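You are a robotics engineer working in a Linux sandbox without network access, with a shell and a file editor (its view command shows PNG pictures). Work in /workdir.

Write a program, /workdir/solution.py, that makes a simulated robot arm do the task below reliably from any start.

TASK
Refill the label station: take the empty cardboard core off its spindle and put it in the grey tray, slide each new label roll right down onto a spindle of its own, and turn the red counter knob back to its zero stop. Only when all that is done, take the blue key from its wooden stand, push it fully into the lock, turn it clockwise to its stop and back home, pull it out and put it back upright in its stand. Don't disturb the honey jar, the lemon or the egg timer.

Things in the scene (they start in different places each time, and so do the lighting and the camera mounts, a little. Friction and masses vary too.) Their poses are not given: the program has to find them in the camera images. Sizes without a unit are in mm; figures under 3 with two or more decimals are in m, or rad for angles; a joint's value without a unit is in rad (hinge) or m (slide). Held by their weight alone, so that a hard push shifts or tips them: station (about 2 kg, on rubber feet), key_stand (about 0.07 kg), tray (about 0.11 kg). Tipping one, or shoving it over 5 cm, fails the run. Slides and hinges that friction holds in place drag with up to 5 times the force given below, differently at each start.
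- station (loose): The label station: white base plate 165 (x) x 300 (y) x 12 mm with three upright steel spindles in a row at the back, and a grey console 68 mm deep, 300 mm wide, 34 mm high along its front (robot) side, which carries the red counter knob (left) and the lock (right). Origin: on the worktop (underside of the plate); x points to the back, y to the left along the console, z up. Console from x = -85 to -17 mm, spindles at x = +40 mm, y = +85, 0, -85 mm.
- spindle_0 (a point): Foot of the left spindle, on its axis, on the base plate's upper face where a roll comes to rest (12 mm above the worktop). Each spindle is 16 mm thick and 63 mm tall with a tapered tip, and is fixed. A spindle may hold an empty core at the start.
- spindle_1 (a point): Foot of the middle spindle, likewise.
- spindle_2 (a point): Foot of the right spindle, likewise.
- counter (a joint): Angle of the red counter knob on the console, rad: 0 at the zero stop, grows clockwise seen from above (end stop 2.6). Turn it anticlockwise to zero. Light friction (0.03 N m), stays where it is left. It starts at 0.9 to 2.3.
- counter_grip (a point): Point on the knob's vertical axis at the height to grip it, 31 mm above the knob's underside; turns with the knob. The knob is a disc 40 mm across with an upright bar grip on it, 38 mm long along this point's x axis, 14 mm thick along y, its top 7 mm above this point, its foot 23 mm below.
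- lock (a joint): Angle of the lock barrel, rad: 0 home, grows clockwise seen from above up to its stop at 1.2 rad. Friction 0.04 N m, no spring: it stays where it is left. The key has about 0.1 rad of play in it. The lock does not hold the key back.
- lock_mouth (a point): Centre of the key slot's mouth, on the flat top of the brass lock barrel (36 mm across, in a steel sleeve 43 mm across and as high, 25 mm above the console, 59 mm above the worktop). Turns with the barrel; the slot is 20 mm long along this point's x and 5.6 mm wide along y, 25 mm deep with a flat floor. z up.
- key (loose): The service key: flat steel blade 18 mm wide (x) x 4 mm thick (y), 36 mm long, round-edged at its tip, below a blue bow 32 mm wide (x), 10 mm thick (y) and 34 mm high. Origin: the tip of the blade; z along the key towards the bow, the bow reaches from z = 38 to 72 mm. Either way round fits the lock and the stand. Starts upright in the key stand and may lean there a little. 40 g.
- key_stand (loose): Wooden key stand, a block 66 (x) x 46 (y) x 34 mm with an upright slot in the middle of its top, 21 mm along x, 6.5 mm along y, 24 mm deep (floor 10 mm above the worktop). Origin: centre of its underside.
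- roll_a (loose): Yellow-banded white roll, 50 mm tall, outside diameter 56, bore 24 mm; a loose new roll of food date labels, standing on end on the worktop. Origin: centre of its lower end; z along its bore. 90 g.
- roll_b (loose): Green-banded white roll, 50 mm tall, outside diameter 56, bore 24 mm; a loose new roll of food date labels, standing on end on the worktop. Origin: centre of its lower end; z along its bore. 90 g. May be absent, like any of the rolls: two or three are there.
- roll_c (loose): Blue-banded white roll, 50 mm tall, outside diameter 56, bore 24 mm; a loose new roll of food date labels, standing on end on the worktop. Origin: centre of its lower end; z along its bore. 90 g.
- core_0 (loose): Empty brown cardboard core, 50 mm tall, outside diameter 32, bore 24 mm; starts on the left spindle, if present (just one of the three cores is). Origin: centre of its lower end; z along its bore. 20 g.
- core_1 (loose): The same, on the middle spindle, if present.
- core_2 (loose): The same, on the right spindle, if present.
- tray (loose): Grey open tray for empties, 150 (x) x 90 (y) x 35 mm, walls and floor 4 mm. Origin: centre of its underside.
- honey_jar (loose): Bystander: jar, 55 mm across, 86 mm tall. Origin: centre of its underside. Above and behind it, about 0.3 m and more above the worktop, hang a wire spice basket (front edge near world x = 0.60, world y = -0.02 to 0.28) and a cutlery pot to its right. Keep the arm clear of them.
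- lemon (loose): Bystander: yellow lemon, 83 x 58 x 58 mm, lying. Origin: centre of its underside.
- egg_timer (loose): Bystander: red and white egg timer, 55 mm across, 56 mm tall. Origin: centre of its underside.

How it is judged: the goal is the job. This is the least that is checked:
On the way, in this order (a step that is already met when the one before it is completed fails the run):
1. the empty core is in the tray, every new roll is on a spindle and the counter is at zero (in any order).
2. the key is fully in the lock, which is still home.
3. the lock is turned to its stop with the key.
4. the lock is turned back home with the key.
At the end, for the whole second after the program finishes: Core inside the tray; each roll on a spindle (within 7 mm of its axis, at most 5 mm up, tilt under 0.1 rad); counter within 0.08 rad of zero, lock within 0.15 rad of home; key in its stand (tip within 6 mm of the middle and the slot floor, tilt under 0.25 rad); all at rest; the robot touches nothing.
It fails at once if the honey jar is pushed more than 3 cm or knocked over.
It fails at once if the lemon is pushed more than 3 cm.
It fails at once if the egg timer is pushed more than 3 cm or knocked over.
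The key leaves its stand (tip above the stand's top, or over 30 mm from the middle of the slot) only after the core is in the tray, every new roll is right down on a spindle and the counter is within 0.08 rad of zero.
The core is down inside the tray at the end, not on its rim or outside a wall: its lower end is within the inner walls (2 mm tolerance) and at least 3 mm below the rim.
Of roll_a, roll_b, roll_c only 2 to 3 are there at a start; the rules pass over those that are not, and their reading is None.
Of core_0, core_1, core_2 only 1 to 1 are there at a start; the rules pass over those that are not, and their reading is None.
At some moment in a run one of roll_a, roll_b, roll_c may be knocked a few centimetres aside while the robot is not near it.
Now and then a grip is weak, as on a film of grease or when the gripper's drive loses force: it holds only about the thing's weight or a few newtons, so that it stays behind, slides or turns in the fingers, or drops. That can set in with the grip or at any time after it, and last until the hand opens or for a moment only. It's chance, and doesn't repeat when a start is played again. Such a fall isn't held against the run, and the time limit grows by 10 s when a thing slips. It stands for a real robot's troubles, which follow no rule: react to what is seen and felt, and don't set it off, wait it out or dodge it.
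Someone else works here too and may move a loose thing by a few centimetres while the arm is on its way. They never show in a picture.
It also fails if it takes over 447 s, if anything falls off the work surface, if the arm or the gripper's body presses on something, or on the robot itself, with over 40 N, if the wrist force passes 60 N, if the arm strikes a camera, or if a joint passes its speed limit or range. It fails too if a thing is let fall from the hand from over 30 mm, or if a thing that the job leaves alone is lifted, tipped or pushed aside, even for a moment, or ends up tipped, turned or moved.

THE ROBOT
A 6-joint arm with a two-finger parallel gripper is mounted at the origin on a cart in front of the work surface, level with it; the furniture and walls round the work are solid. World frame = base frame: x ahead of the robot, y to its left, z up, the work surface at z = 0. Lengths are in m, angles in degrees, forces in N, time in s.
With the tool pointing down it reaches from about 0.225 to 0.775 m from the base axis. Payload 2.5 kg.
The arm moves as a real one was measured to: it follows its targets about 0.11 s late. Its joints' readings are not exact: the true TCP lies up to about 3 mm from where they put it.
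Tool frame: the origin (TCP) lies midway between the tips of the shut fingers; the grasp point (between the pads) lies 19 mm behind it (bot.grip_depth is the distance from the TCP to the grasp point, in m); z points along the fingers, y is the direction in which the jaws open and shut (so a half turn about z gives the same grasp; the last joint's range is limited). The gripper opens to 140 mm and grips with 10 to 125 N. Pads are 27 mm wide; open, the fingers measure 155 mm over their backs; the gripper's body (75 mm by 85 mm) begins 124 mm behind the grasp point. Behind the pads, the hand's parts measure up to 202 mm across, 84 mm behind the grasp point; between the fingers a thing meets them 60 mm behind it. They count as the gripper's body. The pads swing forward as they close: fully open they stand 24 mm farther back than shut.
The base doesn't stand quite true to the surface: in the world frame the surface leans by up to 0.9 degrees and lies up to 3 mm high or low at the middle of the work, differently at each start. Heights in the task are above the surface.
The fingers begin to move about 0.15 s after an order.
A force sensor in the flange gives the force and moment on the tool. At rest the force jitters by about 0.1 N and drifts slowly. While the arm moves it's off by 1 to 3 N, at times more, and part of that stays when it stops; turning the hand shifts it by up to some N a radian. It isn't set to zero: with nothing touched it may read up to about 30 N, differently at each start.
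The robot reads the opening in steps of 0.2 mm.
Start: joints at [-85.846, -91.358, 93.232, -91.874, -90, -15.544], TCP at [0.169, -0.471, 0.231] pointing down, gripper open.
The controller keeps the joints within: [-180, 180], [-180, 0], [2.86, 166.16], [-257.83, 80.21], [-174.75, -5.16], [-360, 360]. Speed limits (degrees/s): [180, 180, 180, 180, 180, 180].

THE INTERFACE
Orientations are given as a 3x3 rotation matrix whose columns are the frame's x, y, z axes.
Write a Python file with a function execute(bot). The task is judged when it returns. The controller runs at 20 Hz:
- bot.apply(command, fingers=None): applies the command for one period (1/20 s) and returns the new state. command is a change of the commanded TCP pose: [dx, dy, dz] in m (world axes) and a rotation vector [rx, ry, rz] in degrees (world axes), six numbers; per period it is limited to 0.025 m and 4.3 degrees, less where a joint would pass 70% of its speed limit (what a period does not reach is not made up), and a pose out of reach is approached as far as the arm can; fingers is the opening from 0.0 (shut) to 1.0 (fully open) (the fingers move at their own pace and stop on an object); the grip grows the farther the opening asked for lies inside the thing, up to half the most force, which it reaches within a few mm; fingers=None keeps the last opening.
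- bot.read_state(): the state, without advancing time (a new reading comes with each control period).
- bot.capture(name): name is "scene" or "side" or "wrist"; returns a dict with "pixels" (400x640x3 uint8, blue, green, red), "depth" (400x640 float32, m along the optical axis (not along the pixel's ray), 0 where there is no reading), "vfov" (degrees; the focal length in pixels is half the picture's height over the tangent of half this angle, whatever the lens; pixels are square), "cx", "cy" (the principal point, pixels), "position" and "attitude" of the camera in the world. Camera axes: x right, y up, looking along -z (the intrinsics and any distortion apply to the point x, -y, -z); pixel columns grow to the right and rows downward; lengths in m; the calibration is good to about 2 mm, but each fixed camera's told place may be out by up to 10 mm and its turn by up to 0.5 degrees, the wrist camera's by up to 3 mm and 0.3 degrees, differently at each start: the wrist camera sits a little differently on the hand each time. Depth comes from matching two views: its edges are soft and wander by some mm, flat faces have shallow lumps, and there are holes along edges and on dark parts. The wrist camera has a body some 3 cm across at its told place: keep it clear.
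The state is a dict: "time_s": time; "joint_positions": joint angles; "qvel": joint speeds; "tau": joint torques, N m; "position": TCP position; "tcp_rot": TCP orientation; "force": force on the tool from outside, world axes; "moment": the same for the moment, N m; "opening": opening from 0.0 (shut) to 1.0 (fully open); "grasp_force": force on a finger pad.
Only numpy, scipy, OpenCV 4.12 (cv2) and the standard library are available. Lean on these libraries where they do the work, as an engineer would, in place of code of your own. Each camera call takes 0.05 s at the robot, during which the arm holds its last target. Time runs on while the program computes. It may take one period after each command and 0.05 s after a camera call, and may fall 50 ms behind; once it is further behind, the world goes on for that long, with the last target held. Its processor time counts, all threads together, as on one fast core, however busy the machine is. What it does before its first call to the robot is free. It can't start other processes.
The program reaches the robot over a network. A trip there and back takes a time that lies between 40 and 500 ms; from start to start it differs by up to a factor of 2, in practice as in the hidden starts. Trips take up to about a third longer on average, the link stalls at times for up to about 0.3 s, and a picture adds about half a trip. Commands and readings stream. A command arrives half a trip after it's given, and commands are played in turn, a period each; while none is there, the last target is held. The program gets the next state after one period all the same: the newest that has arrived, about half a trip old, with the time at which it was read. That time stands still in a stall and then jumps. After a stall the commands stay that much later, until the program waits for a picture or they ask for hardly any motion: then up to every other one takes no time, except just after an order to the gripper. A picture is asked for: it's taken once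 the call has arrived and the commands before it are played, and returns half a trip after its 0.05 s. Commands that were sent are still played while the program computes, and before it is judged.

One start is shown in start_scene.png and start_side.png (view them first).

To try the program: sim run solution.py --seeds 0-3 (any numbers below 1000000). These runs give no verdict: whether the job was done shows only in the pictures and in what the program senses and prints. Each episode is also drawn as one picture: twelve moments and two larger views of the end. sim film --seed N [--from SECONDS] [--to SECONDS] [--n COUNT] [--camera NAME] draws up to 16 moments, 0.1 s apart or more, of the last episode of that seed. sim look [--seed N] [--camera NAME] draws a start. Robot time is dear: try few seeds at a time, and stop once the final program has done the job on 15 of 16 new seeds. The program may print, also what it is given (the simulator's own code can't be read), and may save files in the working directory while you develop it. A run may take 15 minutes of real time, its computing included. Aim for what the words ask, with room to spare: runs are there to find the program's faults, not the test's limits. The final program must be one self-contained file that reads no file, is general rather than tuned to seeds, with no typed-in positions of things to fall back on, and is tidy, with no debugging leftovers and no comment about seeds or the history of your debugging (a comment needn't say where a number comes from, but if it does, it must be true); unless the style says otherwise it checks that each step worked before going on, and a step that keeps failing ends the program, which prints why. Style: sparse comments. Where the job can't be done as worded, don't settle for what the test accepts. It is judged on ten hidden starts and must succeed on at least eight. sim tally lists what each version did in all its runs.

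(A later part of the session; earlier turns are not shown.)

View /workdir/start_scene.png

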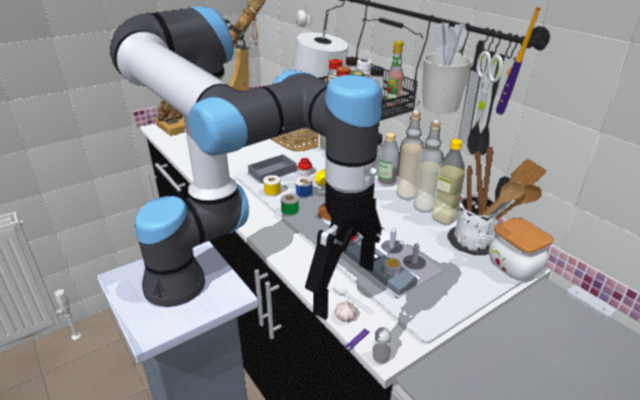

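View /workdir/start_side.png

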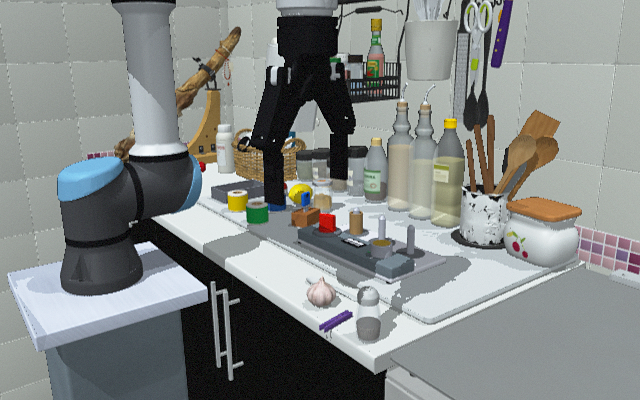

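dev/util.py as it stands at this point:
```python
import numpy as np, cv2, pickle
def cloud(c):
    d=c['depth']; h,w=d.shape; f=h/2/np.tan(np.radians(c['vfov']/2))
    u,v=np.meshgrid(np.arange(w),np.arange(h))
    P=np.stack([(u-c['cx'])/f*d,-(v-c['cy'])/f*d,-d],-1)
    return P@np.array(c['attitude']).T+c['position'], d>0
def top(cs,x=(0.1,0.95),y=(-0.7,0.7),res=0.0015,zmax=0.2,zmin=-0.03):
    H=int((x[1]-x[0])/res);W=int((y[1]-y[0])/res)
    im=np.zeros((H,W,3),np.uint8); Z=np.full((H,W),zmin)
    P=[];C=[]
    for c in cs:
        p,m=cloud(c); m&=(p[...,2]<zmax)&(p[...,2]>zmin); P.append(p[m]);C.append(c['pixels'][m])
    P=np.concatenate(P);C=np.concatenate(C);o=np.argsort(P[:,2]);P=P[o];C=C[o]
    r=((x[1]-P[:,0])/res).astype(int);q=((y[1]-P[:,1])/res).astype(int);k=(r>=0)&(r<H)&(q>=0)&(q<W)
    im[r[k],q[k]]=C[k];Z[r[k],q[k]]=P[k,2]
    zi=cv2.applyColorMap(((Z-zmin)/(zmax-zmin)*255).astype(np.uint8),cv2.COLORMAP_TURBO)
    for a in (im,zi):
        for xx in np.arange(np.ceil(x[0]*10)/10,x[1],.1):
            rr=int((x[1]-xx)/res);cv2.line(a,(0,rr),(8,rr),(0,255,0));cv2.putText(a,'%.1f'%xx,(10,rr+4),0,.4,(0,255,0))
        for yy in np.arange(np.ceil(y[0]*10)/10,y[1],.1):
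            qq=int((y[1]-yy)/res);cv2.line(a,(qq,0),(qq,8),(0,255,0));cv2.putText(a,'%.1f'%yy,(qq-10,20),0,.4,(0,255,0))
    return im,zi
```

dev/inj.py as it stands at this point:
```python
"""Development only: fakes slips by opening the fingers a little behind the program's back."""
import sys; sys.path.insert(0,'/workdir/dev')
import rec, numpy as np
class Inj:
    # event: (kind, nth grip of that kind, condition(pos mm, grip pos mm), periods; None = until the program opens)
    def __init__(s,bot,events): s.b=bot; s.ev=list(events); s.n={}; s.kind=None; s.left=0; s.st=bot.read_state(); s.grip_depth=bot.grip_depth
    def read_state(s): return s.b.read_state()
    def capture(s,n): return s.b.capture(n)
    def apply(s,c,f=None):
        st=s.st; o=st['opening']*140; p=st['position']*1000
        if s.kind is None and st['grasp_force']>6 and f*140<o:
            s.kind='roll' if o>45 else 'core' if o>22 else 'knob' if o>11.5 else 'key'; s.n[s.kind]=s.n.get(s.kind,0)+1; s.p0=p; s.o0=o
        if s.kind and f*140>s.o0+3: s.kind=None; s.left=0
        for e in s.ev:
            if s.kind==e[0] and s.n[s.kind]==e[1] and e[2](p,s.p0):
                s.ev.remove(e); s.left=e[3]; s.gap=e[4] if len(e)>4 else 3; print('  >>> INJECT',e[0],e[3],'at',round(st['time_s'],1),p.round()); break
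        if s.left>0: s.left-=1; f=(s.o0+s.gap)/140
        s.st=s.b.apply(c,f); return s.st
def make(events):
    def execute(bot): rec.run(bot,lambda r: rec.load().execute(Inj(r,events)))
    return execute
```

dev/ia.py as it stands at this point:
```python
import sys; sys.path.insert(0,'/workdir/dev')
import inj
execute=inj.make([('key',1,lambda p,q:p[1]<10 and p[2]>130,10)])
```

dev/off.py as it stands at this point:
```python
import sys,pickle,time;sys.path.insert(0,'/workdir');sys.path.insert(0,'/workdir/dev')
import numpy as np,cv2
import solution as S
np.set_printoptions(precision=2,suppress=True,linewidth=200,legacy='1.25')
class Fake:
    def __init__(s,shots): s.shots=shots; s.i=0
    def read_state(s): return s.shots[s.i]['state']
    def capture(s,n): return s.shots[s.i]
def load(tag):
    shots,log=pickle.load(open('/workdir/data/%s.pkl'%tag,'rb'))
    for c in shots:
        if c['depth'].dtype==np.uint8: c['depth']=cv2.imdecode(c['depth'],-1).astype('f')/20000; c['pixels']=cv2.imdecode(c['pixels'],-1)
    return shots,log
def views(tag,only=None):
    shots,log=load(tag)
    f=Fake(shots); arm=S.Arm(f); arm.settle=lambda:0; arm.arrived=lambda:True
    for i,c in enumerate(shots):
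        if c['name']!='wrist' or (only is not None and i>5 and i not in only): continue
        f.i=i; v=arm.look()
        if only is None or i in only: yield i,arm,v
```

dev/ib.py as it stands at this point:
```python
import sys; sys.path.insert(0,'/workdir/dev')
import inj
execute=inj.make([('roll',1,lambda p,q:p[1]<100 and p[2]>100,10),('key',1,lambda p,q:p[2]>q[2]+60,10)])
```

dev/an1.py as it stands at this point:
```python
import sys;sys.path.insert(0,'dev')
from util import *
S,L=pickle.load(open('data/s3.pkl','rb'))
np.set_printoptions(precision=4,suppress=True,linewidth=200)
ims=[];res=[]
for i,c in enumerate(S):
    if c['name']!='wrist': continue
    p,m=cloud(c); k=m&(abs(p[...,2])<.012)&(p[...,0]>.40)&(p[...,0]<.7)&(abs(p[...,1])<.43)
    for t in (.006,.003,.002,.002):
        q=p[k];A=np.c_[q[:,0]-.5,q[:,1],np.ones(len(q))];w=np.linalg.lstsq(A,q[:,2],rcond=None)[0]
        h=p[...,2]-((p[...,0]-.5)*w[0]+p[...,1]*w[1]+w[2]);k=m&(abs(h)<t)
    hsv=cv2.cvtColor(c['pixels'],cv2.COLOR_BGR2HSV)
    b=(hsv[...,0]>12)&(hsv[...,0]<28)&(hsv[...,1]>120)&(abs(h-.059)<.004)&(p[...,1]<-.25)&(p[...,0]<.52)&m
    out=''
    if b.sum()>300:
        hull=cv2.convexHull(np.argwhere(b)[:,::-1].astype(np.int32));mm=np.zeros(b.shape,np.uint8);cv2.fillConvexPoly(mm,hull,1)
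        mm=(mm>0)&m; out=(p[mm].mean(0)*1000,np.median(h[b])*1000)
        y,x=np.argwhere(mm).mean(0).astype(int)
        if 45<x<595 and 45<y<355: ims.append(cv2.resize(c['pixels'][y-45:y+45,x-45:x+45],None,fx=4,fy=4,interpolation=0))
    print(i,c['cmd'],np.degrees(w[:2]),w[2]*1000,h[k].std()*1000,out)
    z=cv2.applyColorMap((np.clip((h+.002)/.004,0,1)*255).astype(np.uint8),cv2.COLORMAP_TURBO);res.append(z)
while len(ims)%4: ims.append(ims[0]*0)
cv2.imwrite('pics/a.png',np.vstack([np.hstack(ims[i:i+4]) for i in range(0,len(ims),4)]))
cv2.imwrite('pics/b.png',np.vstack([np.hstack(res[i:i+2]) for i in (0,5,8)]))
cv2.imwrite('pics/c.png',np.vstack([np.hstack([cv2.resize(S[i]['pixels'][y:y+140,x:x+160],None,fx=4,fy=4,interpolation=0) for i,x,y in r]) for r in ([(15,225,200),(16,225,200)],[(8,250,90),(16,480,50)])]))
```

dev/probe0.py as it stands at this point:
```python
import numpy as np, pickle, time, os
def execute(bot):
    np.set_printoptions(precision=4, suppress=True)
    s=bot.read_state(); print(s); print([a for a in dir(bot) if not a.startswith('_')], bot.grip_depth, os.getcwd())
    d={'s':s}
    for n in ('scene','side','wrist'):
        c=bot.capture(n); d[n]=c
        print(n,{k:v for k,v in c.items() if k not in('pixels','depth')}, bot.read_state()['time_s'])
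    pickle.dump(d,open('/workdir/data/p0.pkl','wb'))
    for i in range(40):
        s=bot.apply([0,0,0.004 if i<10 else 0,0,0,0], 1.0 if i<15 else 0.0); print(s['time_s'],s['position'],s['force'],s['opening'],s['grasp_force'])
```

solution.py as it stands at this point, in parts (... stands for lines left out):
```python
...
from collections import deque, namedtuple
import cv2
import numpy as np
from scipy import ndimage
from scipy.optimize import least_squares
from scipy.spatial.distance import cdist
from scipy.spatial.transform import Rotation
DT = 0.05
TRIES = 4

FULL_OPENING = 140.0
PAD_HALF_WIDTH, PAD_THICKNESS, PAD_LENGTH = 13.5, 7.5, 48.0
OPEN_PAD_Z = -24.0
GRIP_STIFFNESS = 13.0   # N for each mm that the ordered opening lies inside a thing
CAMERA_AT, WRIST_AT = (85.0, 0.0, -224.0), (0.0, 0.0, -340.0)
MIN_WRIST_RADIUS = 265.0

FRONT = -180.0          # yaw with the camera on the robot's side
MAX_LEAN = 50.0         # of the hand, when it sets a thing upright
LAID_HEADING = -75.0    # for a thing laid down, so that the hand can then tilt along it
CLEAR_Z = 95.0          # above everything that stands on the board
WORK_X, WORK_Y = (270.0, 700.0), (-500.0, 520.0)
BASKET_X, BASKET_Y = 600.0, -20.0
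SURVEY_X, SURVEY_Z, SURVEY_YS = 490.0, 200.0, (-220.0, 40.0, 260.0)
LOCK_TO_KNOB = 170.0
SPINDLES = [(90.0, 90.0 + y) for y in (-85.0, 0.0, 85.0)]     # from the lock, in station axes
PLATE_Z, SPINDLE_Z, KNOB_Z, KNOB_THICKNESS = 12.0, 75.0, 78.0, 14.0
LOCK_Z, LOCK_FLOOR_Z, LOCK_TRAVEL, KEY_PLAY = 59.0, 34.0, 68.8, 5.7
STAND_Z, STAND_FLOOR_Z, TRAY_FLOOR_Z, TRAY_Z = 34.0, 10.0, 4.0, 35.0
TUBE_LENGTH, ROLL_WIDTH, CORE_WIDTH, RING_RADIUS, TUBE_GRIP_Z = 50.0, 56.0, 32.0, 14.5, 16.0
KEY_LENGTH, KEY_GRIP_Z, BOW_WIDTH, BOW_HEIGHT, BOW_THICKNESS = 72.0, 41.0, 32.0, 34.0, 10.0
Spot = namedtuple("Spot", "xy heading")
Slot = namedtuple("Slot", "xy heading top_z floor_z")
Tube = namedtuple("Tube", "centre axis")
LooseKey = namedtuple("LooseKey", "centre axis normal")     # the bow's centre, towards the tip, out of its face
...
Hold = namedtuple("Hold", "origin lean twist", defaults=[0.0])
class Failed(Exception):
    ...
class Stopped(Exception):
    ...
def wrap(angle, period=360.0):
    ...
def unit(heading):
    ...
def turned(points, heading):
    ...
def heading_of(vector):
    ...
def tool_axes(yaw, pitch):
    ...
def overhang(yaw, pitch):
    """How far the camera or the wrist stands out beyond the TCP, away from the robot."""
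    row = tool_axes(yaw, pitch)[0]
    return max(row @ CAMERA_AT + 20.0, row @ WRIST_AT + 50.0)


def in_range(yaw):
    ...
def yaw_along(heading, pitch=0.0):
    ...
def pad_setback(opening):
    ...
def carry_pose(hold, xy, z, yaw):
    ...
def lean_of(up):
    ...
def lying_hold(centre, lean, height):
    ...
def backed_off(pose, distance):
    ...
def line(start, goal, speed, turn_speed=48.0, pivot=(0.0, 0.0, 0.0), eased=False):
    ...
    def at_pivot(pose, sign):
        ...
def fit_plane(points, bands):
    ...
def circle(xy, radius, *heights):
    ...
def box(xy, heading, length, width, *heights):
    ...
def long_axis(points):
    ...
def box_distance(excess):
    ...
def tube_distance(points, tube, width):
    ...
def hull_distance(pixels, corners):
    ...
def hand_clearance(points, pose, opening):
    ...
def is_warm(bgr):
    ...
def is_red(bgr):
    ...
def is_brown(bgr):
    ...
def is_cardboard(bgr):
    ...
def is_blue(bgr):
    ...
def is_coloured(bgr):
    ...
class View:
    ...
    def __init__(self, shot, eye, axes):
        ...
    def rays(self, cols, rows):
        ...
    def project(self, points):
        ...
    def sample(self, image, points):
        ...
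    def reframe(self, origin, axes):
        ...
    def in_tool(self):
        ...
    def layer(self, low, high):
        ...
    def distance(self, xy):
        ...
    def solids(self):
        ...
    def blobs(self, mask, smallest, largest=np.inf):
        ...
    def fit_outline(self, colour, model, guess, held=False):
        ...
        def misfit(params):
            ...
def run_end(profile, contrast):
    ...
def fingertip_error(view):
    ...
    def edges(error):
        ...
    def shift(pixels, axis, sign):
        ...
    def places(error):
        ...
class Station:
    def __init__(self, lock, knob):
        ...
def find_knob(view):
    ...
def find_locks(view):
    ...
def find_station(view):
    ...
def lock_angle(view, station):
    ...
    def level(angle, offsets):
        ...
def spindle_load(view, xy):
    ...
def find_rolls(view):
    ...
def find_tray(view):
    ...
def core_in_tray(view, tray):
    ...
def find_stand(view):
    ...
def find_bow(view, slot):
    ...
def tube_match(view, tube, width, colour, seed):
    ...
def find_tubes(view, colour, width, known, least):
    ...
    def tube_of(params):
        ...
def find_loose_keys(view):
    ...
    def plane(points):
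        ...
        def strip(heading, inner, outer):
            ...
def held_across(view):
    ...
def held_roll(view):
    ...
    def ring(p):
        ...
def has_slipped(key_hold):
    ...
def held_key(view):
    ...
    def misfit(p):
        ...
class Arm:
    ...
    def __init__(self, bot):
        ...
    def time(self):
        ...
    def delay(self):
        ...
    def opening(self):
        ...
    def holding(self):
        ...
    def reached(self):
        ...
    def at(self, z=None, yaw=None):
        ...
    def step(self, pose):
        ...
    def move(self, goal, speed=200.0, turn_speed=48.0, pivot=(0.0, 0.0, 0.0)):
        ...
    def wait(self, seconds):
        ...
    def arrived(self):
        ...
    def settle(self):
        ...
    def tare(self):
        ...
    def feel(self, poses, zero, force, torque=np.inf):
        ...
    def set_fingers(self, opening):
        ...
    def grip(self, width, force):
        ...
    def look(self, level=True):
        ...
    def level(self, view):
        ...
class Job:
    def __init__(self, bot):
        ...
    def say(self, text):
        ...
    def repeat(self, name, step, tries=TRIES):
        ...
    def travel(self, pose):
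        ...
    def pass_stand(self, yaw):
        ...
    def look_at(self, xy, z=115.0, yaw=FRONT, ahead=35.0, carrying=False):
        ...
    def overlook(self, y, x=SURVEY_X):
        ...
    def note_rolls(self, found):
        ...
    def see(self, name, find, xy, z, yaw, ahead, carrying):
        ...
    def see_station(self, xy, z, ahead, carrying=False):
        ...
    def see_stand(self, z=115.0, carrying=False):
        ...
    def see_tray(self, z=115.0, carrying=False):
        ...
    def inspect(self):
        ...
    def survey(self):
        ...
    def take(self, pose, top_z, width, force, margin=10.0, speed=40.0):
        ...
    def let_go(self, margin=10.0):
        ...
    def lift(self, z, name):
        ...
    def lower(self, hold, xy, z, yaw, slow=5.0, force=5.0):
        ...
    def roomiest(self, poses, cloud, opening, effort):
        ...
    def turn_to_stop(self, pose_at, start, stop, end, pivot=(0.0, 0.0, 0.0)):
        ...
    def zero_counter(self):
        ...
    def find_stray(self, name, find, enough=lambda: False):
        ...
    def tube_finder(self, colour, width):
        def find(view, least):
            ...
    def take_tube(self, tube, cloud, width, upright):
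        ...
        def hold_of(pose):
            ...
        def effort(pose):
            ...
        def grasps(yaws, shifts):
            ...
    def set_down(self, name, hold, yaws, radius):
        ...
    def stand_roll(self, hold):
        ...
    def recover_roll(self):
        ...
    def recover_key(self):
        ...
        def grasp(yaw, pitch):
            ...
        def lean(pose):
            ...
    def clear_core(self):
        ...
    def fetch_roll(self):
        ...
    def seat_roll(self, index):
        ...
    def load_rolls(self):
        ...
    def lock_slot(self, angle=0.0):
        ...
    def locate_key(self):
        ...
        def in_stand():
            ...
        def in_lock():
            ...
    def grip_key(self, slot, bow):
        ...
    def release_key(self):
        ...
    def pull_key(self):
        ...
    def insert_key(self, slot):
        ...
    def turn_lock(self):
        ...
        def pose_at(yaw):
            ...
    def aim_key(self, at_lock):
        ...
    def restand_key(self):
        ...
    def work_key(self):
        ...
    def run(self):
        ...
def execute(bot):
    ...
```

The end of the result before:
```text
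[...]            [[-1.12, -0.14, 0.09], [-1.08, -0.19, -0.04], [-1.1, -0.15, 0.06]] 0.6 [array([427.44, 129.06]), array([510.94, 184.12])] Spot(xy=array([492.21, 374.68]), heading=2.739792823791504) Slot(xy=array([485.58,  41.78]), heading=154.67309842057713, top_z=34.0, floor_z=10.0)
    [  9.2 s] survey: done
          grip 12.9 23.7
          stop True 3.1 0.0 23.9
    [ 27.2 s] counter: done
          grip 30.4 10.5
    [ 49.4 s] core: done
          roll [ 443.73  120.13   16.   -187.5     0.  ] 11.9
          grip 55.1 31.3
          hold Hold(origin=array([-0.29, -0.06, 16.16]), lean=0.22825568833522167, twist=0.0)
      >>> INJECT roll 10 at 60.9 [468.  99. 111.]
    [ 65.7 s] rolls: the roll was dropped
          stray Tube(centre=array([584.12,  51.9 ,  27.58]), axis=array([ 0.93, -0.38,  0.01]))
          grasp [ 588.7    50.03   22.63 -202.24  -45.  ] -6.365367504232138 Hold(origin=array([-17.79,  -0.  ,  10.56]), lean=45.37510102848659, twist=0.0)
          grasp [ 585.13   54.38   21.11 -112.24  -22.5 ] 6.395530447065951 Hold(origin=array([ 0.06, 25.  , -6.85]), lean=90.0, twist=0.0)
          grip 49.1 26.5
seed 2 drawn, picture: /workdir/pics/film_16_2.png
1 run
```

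```bash
cd /workdir; python3 - <<'E'
import sys; sys.path.insert(0,'/workdir/dev')
from util import *
S,L=pickle.load(open('data/s3.pkl','rb'))
d=pickle.load(open('data/p0.pkl','rb'))
for c in (d['side'],d['scene']):
    p,m=cloud(c); g=cv2.morphologyEx(c['depth'],cv2.MORPH_GRADIENT,np.ones((3,3))); q=p[m&(g<.03)]*1000
    for y0,y1 in ((-450,-250),(-250,-100),(-100,-30),(-30,100),(100,290),(290,450)):
        print(y0,y1,[ (z,int(np.percentile(k[:,0],3))) for z in range(120,600,40) for k in [q[(q[:,1]>y0)&(q[:,1]<y1)&(q[:,2]>z)&(q[:,2]<z+40)&(q[:,0]>520)]] if len(k)>20])
E
python3 - <<'E'
s=open('/workdir/solution.py').read()
def rep(a,b,n=1):
    global s
    assert s.count(a)==n,(a,s.count(a))
    s=s.replace(a,b)
rep('CAMERA_AT, WRIST_AT = (85.0, 0.0, -224.0), (0.0, 0.0, -340.0)','CAMERA_AT, BODY_AT, WRIST_AT = (85.0, 0.0, -224.0), (0.0, 0.0, -160.0), (0.0, 0.0, -340.0)')
rep('row @ CAMERA_AT + 20.0, row @ WRIST_AT + 50.0','row @ CAMERA_AT + 20.0, row @ BODY_AT + 50.0, row @ WRIST_AT + 50.0')
rep('How far the camera or the wrist stands','How far the upper part of the hand stands')
open('/workdir/solution.py','w').write(s)
E
(sim run dev/ib.py --seeds 2 > b.log 2>&1 & cat > dev/ia.py <<'E'
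import sys; sys.path.insert(0,'/workdir/dev')
import inj
execute=inj.make([('core',1,lambda p,q:p[1]>250,10),('roll',1,lambda p,q:p[1]<-200 and p[2]<105,10),('roll',2,lambda p,q:p[2]>100,10),('key',1,lambda p,q:p[1]>-70 and q[1]-p[1]<-5 and p[2]>130 or p[1]<30 and p[2]>130 and False,10),('key',1,lambda p,q:p[2]>134,10)])
E
sim run dev/ia.py --seeds 7 > a.log 2>&1; wait); grep -v "station\|loads\|blade" a.log b.log -h
```

```text
-450 -250 [(120, 757), (160, 745), (200, 742), (240, 766), (280, 801), (320, 861), (360, 785), (400, 786), (440, 786), (480, 786)]
-250 -100 [(120, 753), (160, 754), (200, 771), (240, 780), (280, 805), (320, 712), (360, 707), (400, 704), (440, 705), (480, 748)]
-100 -30 [(120, 758), (160, 760), (200, 773), (240, 787), (280, 862), (320, 852)]
-30 100 [(120, 759), (160, 760), (200, 773), (240, 789), (280, 636), (320, 617), (360, 712), (400, 725), (440, 733), (480, 747)]
100 290 [(120, 783), (160, 858), (200, 859), (240, 861), (360, 721), (400, 864), (440, 862), (480, 865)]
290 450 [(120, 744), (160, 677), (200, 680), (400, 861), (440, 835), (480, 862)]
-450 -250 [(120, 754), (160, 745), (200, 743), (240, 747), (280, 800), (320, 825), (360, 785), (400, 783), (440, 785), (480, 785), (520, 794), (560, 798)]
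-250 -100 [(120, 751), (160, 756), (200, 769), (240, 777), (280, 786), (320, 807), (360, 709), (400, 705), (440, 702), (480, 717), (520, 745), (560, 750)]
-100 -30 [(120, 753), (160, 756), (200, 772), (240, 785), (280, 789), (440, 746), (520, 812), (560, 864)]
-30 100 [(120, 759), (160, 759), (200, 772), (240, 782), (280, 672), (320, 665), (360, 712), (400, 718), (440, 730), (480, 729), (520, 794), (560, 817)]
100 290 [(120, 798), (160, 858), (360, 646), (400, 645), (440, 863), (480, 862), (520, 817), (560, 815)]
290 450 [(320, 642), (360, 631), (400, 636), (440, 653), (480, 864), (520, 863)]
seed 7: stopped at 78.53 s: the arm or the gripper's body pressed on something with over 40 N (arm wrist2 on spice_1_c1) (78.53 s, 5.0 s of it while the program computed)
  peaks (forces smoothed over 0.04 s; joint_speed as a share of its limit): {'wrist_N': 8.55, 'joint_speed': 0.57}; upsets: ['roll_b knocked at 33.3 s']
  printed:
           [[0.75, -1.42, -1.17], [0.67, -1.42, -1.12], [0.76, -1.41, -1.15]] 0.46 [array([424.08, 123.71]), array([521.27, 190.27]), array([422.34, 249.96])] Spot(xy=array([461.75, 373.64]), heading=178.84526824951172) Slot(xy=array([463.36,  45.88]), heading=19.029689639586042, top_z=34.0, floor_z=10.0)
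    [  7.8 s] survey: done
          grip 12.9 23.7
          stop True 2.9 0.0 23.9
    [ 24.9 s] counter: done
          grip 30.4 10.4
      >>> INJECT core 10 at 35.2 [514. 256. 129.]
    [ 36.3 s] core: the core was dropped
    [ 44.1 s] core: done
          roll [ 519.79  190.43   16.   -187.5     0.  ] 30.2
          grip 54.4 2.8
          grip 54.4 2.8
          grip 54.4 2.8
    [ 56.0 s] rolls: the grip did not take (54.4 mm, 2.8 N)
          stray Tube(centre=array([326.28,  76.28,  12.52]), axis=array([-0.93, -0.36, -0.  ]))
          grasp [ 310.48   70.15    7.57 -158.82   45.  ] 9.783062132197617 Hold(origin=array([ 9.19, -0.  ,  2.2 ]), lean=-44.956389906382796, twist=0.0)
seed 7 drawn, picture: /workdir/pics/film_17_7.png
1 run
seed 2: ran (251.19 s, 8.96 s of it while the program computed)
  peaks (forces smoothed over 0.04 s; joint_speed as a share of its limit): {'wrist_N': 14.51, 'joint_speed': 0.57}; upsets: ['roll_a was moved 19 mm at 37.3 s', 'roll_b knocked at 73.1 s']
  printed:
           [[-1.12, -0.15, 0.08], [-1.07, -0.19, -0.07], [-1.13, -0.14, 0.11]] 0.61 [array([510.9 , 184.15]), array([427.4 , 129.08])] Spot(xy=array([492.35, 374.85]), heading=2.7648682594299316) Slot(xy=array([485.56,  41.8 ]), heading=154.67749872523876, top_z=34.0, floor_z=10.0)
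    [  8.8 s] survey: done
          grip 12.9 23.7
          stop True 2.9 0.0 23.7
    [ 26.9 s] counter: done
          grip 30.4 10.5
    [ 49.0 s] core: done
          roll [ 443.74  120.13   16.   -187.5     0.  ] 11.6
          grip 54.4 2.3
          grip 54.4 2.3
          grip 54.4 2.3
    [ 60.9 s] rolls: the grip did not take (54.4 mm, 2.3 N)
          roll [ 441.    120.43   16.   -187.5     0.  ] 13.6
          grip 54.3 8.4
          grip 54.1 13.3
          hold Hold(origin=array([-0.33, -0.09, 15.87]), lean=0.16852619275305852, twist=0.0)
          hold Hold(origin=array([-0.38, -0.07, 15.89]), lean=0.250831090824991, twist=0.0)
          seat 12.6
          roll [ 480.02  221.2    16.   -187.5     0.  ] 56.1
          grip 54.4 4.8
          grip 54.4 4.8
          grip 54.4 4.8
    [ 97.2 s] rolls: the grip did not take (54.4 mm, 4.8 N)
          roll [ 482.03  220.77   16.   -187.5     0.  ] 55.7
          grip 54.3 8.4
          grip 54.1 13.3
          hold Hold(origin=array([-0.21, -0.08, 15.83]), lean=0.12953578515591102, twist=0.0)
          hold Hold(origin=array([-0.32, -0.08, 15.85]), lean=0.2960948737534953, twist=0.0)
          seat 12.6
    [124.3 s] rolls: done
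          grip 9.3 21.2
      >>> INJECT key 10 at 133.8 [484.  40. 114.]
    [135.4 s] key: the key slipped out of the fingers
    [157.3 s] key: the key is not to be found
    [180.2 s] key: the key is not to be found
    [203.0 s] key: the key is not to be found
    [225.8 s] key: the key is not to be found
    [248.4 s] key: the key is not to be found
    [248.4 s] stopped: key keeps failing
    tag 0749_386 shots 60 real 479 in captures 106
seed 2 drawn, picture: /workdir/pics/film_18_2.png
1 run
```

```bash
cd /workdir; ls data; cat > dev/t8.py <<'E'
from off import *
A,L=load('0749_386')
for c,f,s in L:
    if 55.5<s['time_s']<60 and int(s['time_s']*20)%3==0: print(round(s['time_s'],2),round(f*140,2),round(s['opening']*140,1),round(s['grasp_force'],1),s['force'])
print([(i,round(c['state']['time_s'])) for i,c in enumerate(A)][:30])
i0=[i for i,c in enumerate(A) if c['state']['time_s']>135][0]
cv2.imwrite('pics/a.png',np.vstack([np.hstack([A[i0+i]['pixels'] for i in r]) for r in ((0,1),(3,4))]))
E
python3 dev/t8.py
```

View /workdir/pics/a.png

View /workdir/pics/film_17_7.png

```text
0647_236.pkl
0647_386.pkl
0711_473.pkl
0711_492.pkl
0711_625.pkl
0711_904.pkl
0720_236.pkl
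0720_386.pkl
0742_236.pkl
0749_386.pkl
p0.pkl
s3.pkl
55.53 74.0 74.0 0.0 [ -3.94  -4.19 -13.86]
55.66 74.0 74.0 0.0 [ -4.52  -3.73 -13.7 ]
55.83 57.0 74.0 0.0 [ -4.15  -3.63 -13.38]
56.12 54.0 74.0 0.0 [ -4.01  -3.44 -13.6 ]
56.27 54.0 74.0 0.0 [ -4.18  -3.89 -13.27]
56.42 54.0 59.3 0.0 [ -4.12  -3.41 -13.32]
56.55 54.0 56.4 9.6 [-5.54 -3.59 -9.74]
56.73 54.0 55.1 31.3 [-7.42 -3.64 -5.53]
56.88 54.0 54.4 2.0 [ -3.85  -3.36 -13.47]
57.02 54.0 54.4 2.3 [ -4.21  -4.1  -13.65]
57.16 53.18 54.4 2.3 [ -4.05  -3.79 -13.67]
57.3 53.18 54.4 2.3 [ -4.22  -4.06 -13.33]
57.45 53.18 54.4 2.3 [ -4.3   -3.57 -13.36]
57.62 53.18 54.4 2.3 [ -4.03  -4.11 -13.13]
57.77 53.18 54.4 2.3 [ -4.22  -3.78 -13.66]
57.92 53.18 54.4 2.3 [ -4.12  -3.96 -13.46]
58.23 52.35 54.4 2.3 [ -4.12  -3.74 -13.4 ]
58.36 52.35 54.4 2.3 [ -4.25  -3.61 -13.28]
58.52 52.35 54.4 2.3 [ -4.33  -3.89 -13.28]
58.67 52.35 54.4 2.3 [ -4.2   -3.99 -13.31]
58.83 52.35 54.4 2.3 [ -4.11  -3.43 -13.25]
59.13 52.35 54.4 2.3 [ -4.37  -3.69 -13.41]
59.25 74.0 54.4 2.3 [ -4.04  -3.7  -13.34]
59.43 74.0 54.4 2.3 [ -4.44  -3.91 -13.64]
59.56 74.0 54.4 2.3 [ -4.34  -3.96 -13.6 ]
59.7 74.0 55.3 0.0 [ -3.96  -3.45 -13.81]
59.88 74.0 74.0 0.0 [ -3.86  -3.84 -13.5 ]
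[(0, 3), (1, 6), (2, 9), (3, 13), (4, 29), (5, 40), (6, 49), (7, 52), (8, 63), (9, 71), (10, 75), (11, 85), (12, 88), (13, 99), (14, 108), (15, 112), (16, 121), (17, 124), (18, 127), (19, 135), (20, 137), (21, 141), (22, 143), (23, 146), (24, 148), (25, 152), (26, 155), (27, 157), (28, 160), (29, 163)]
```

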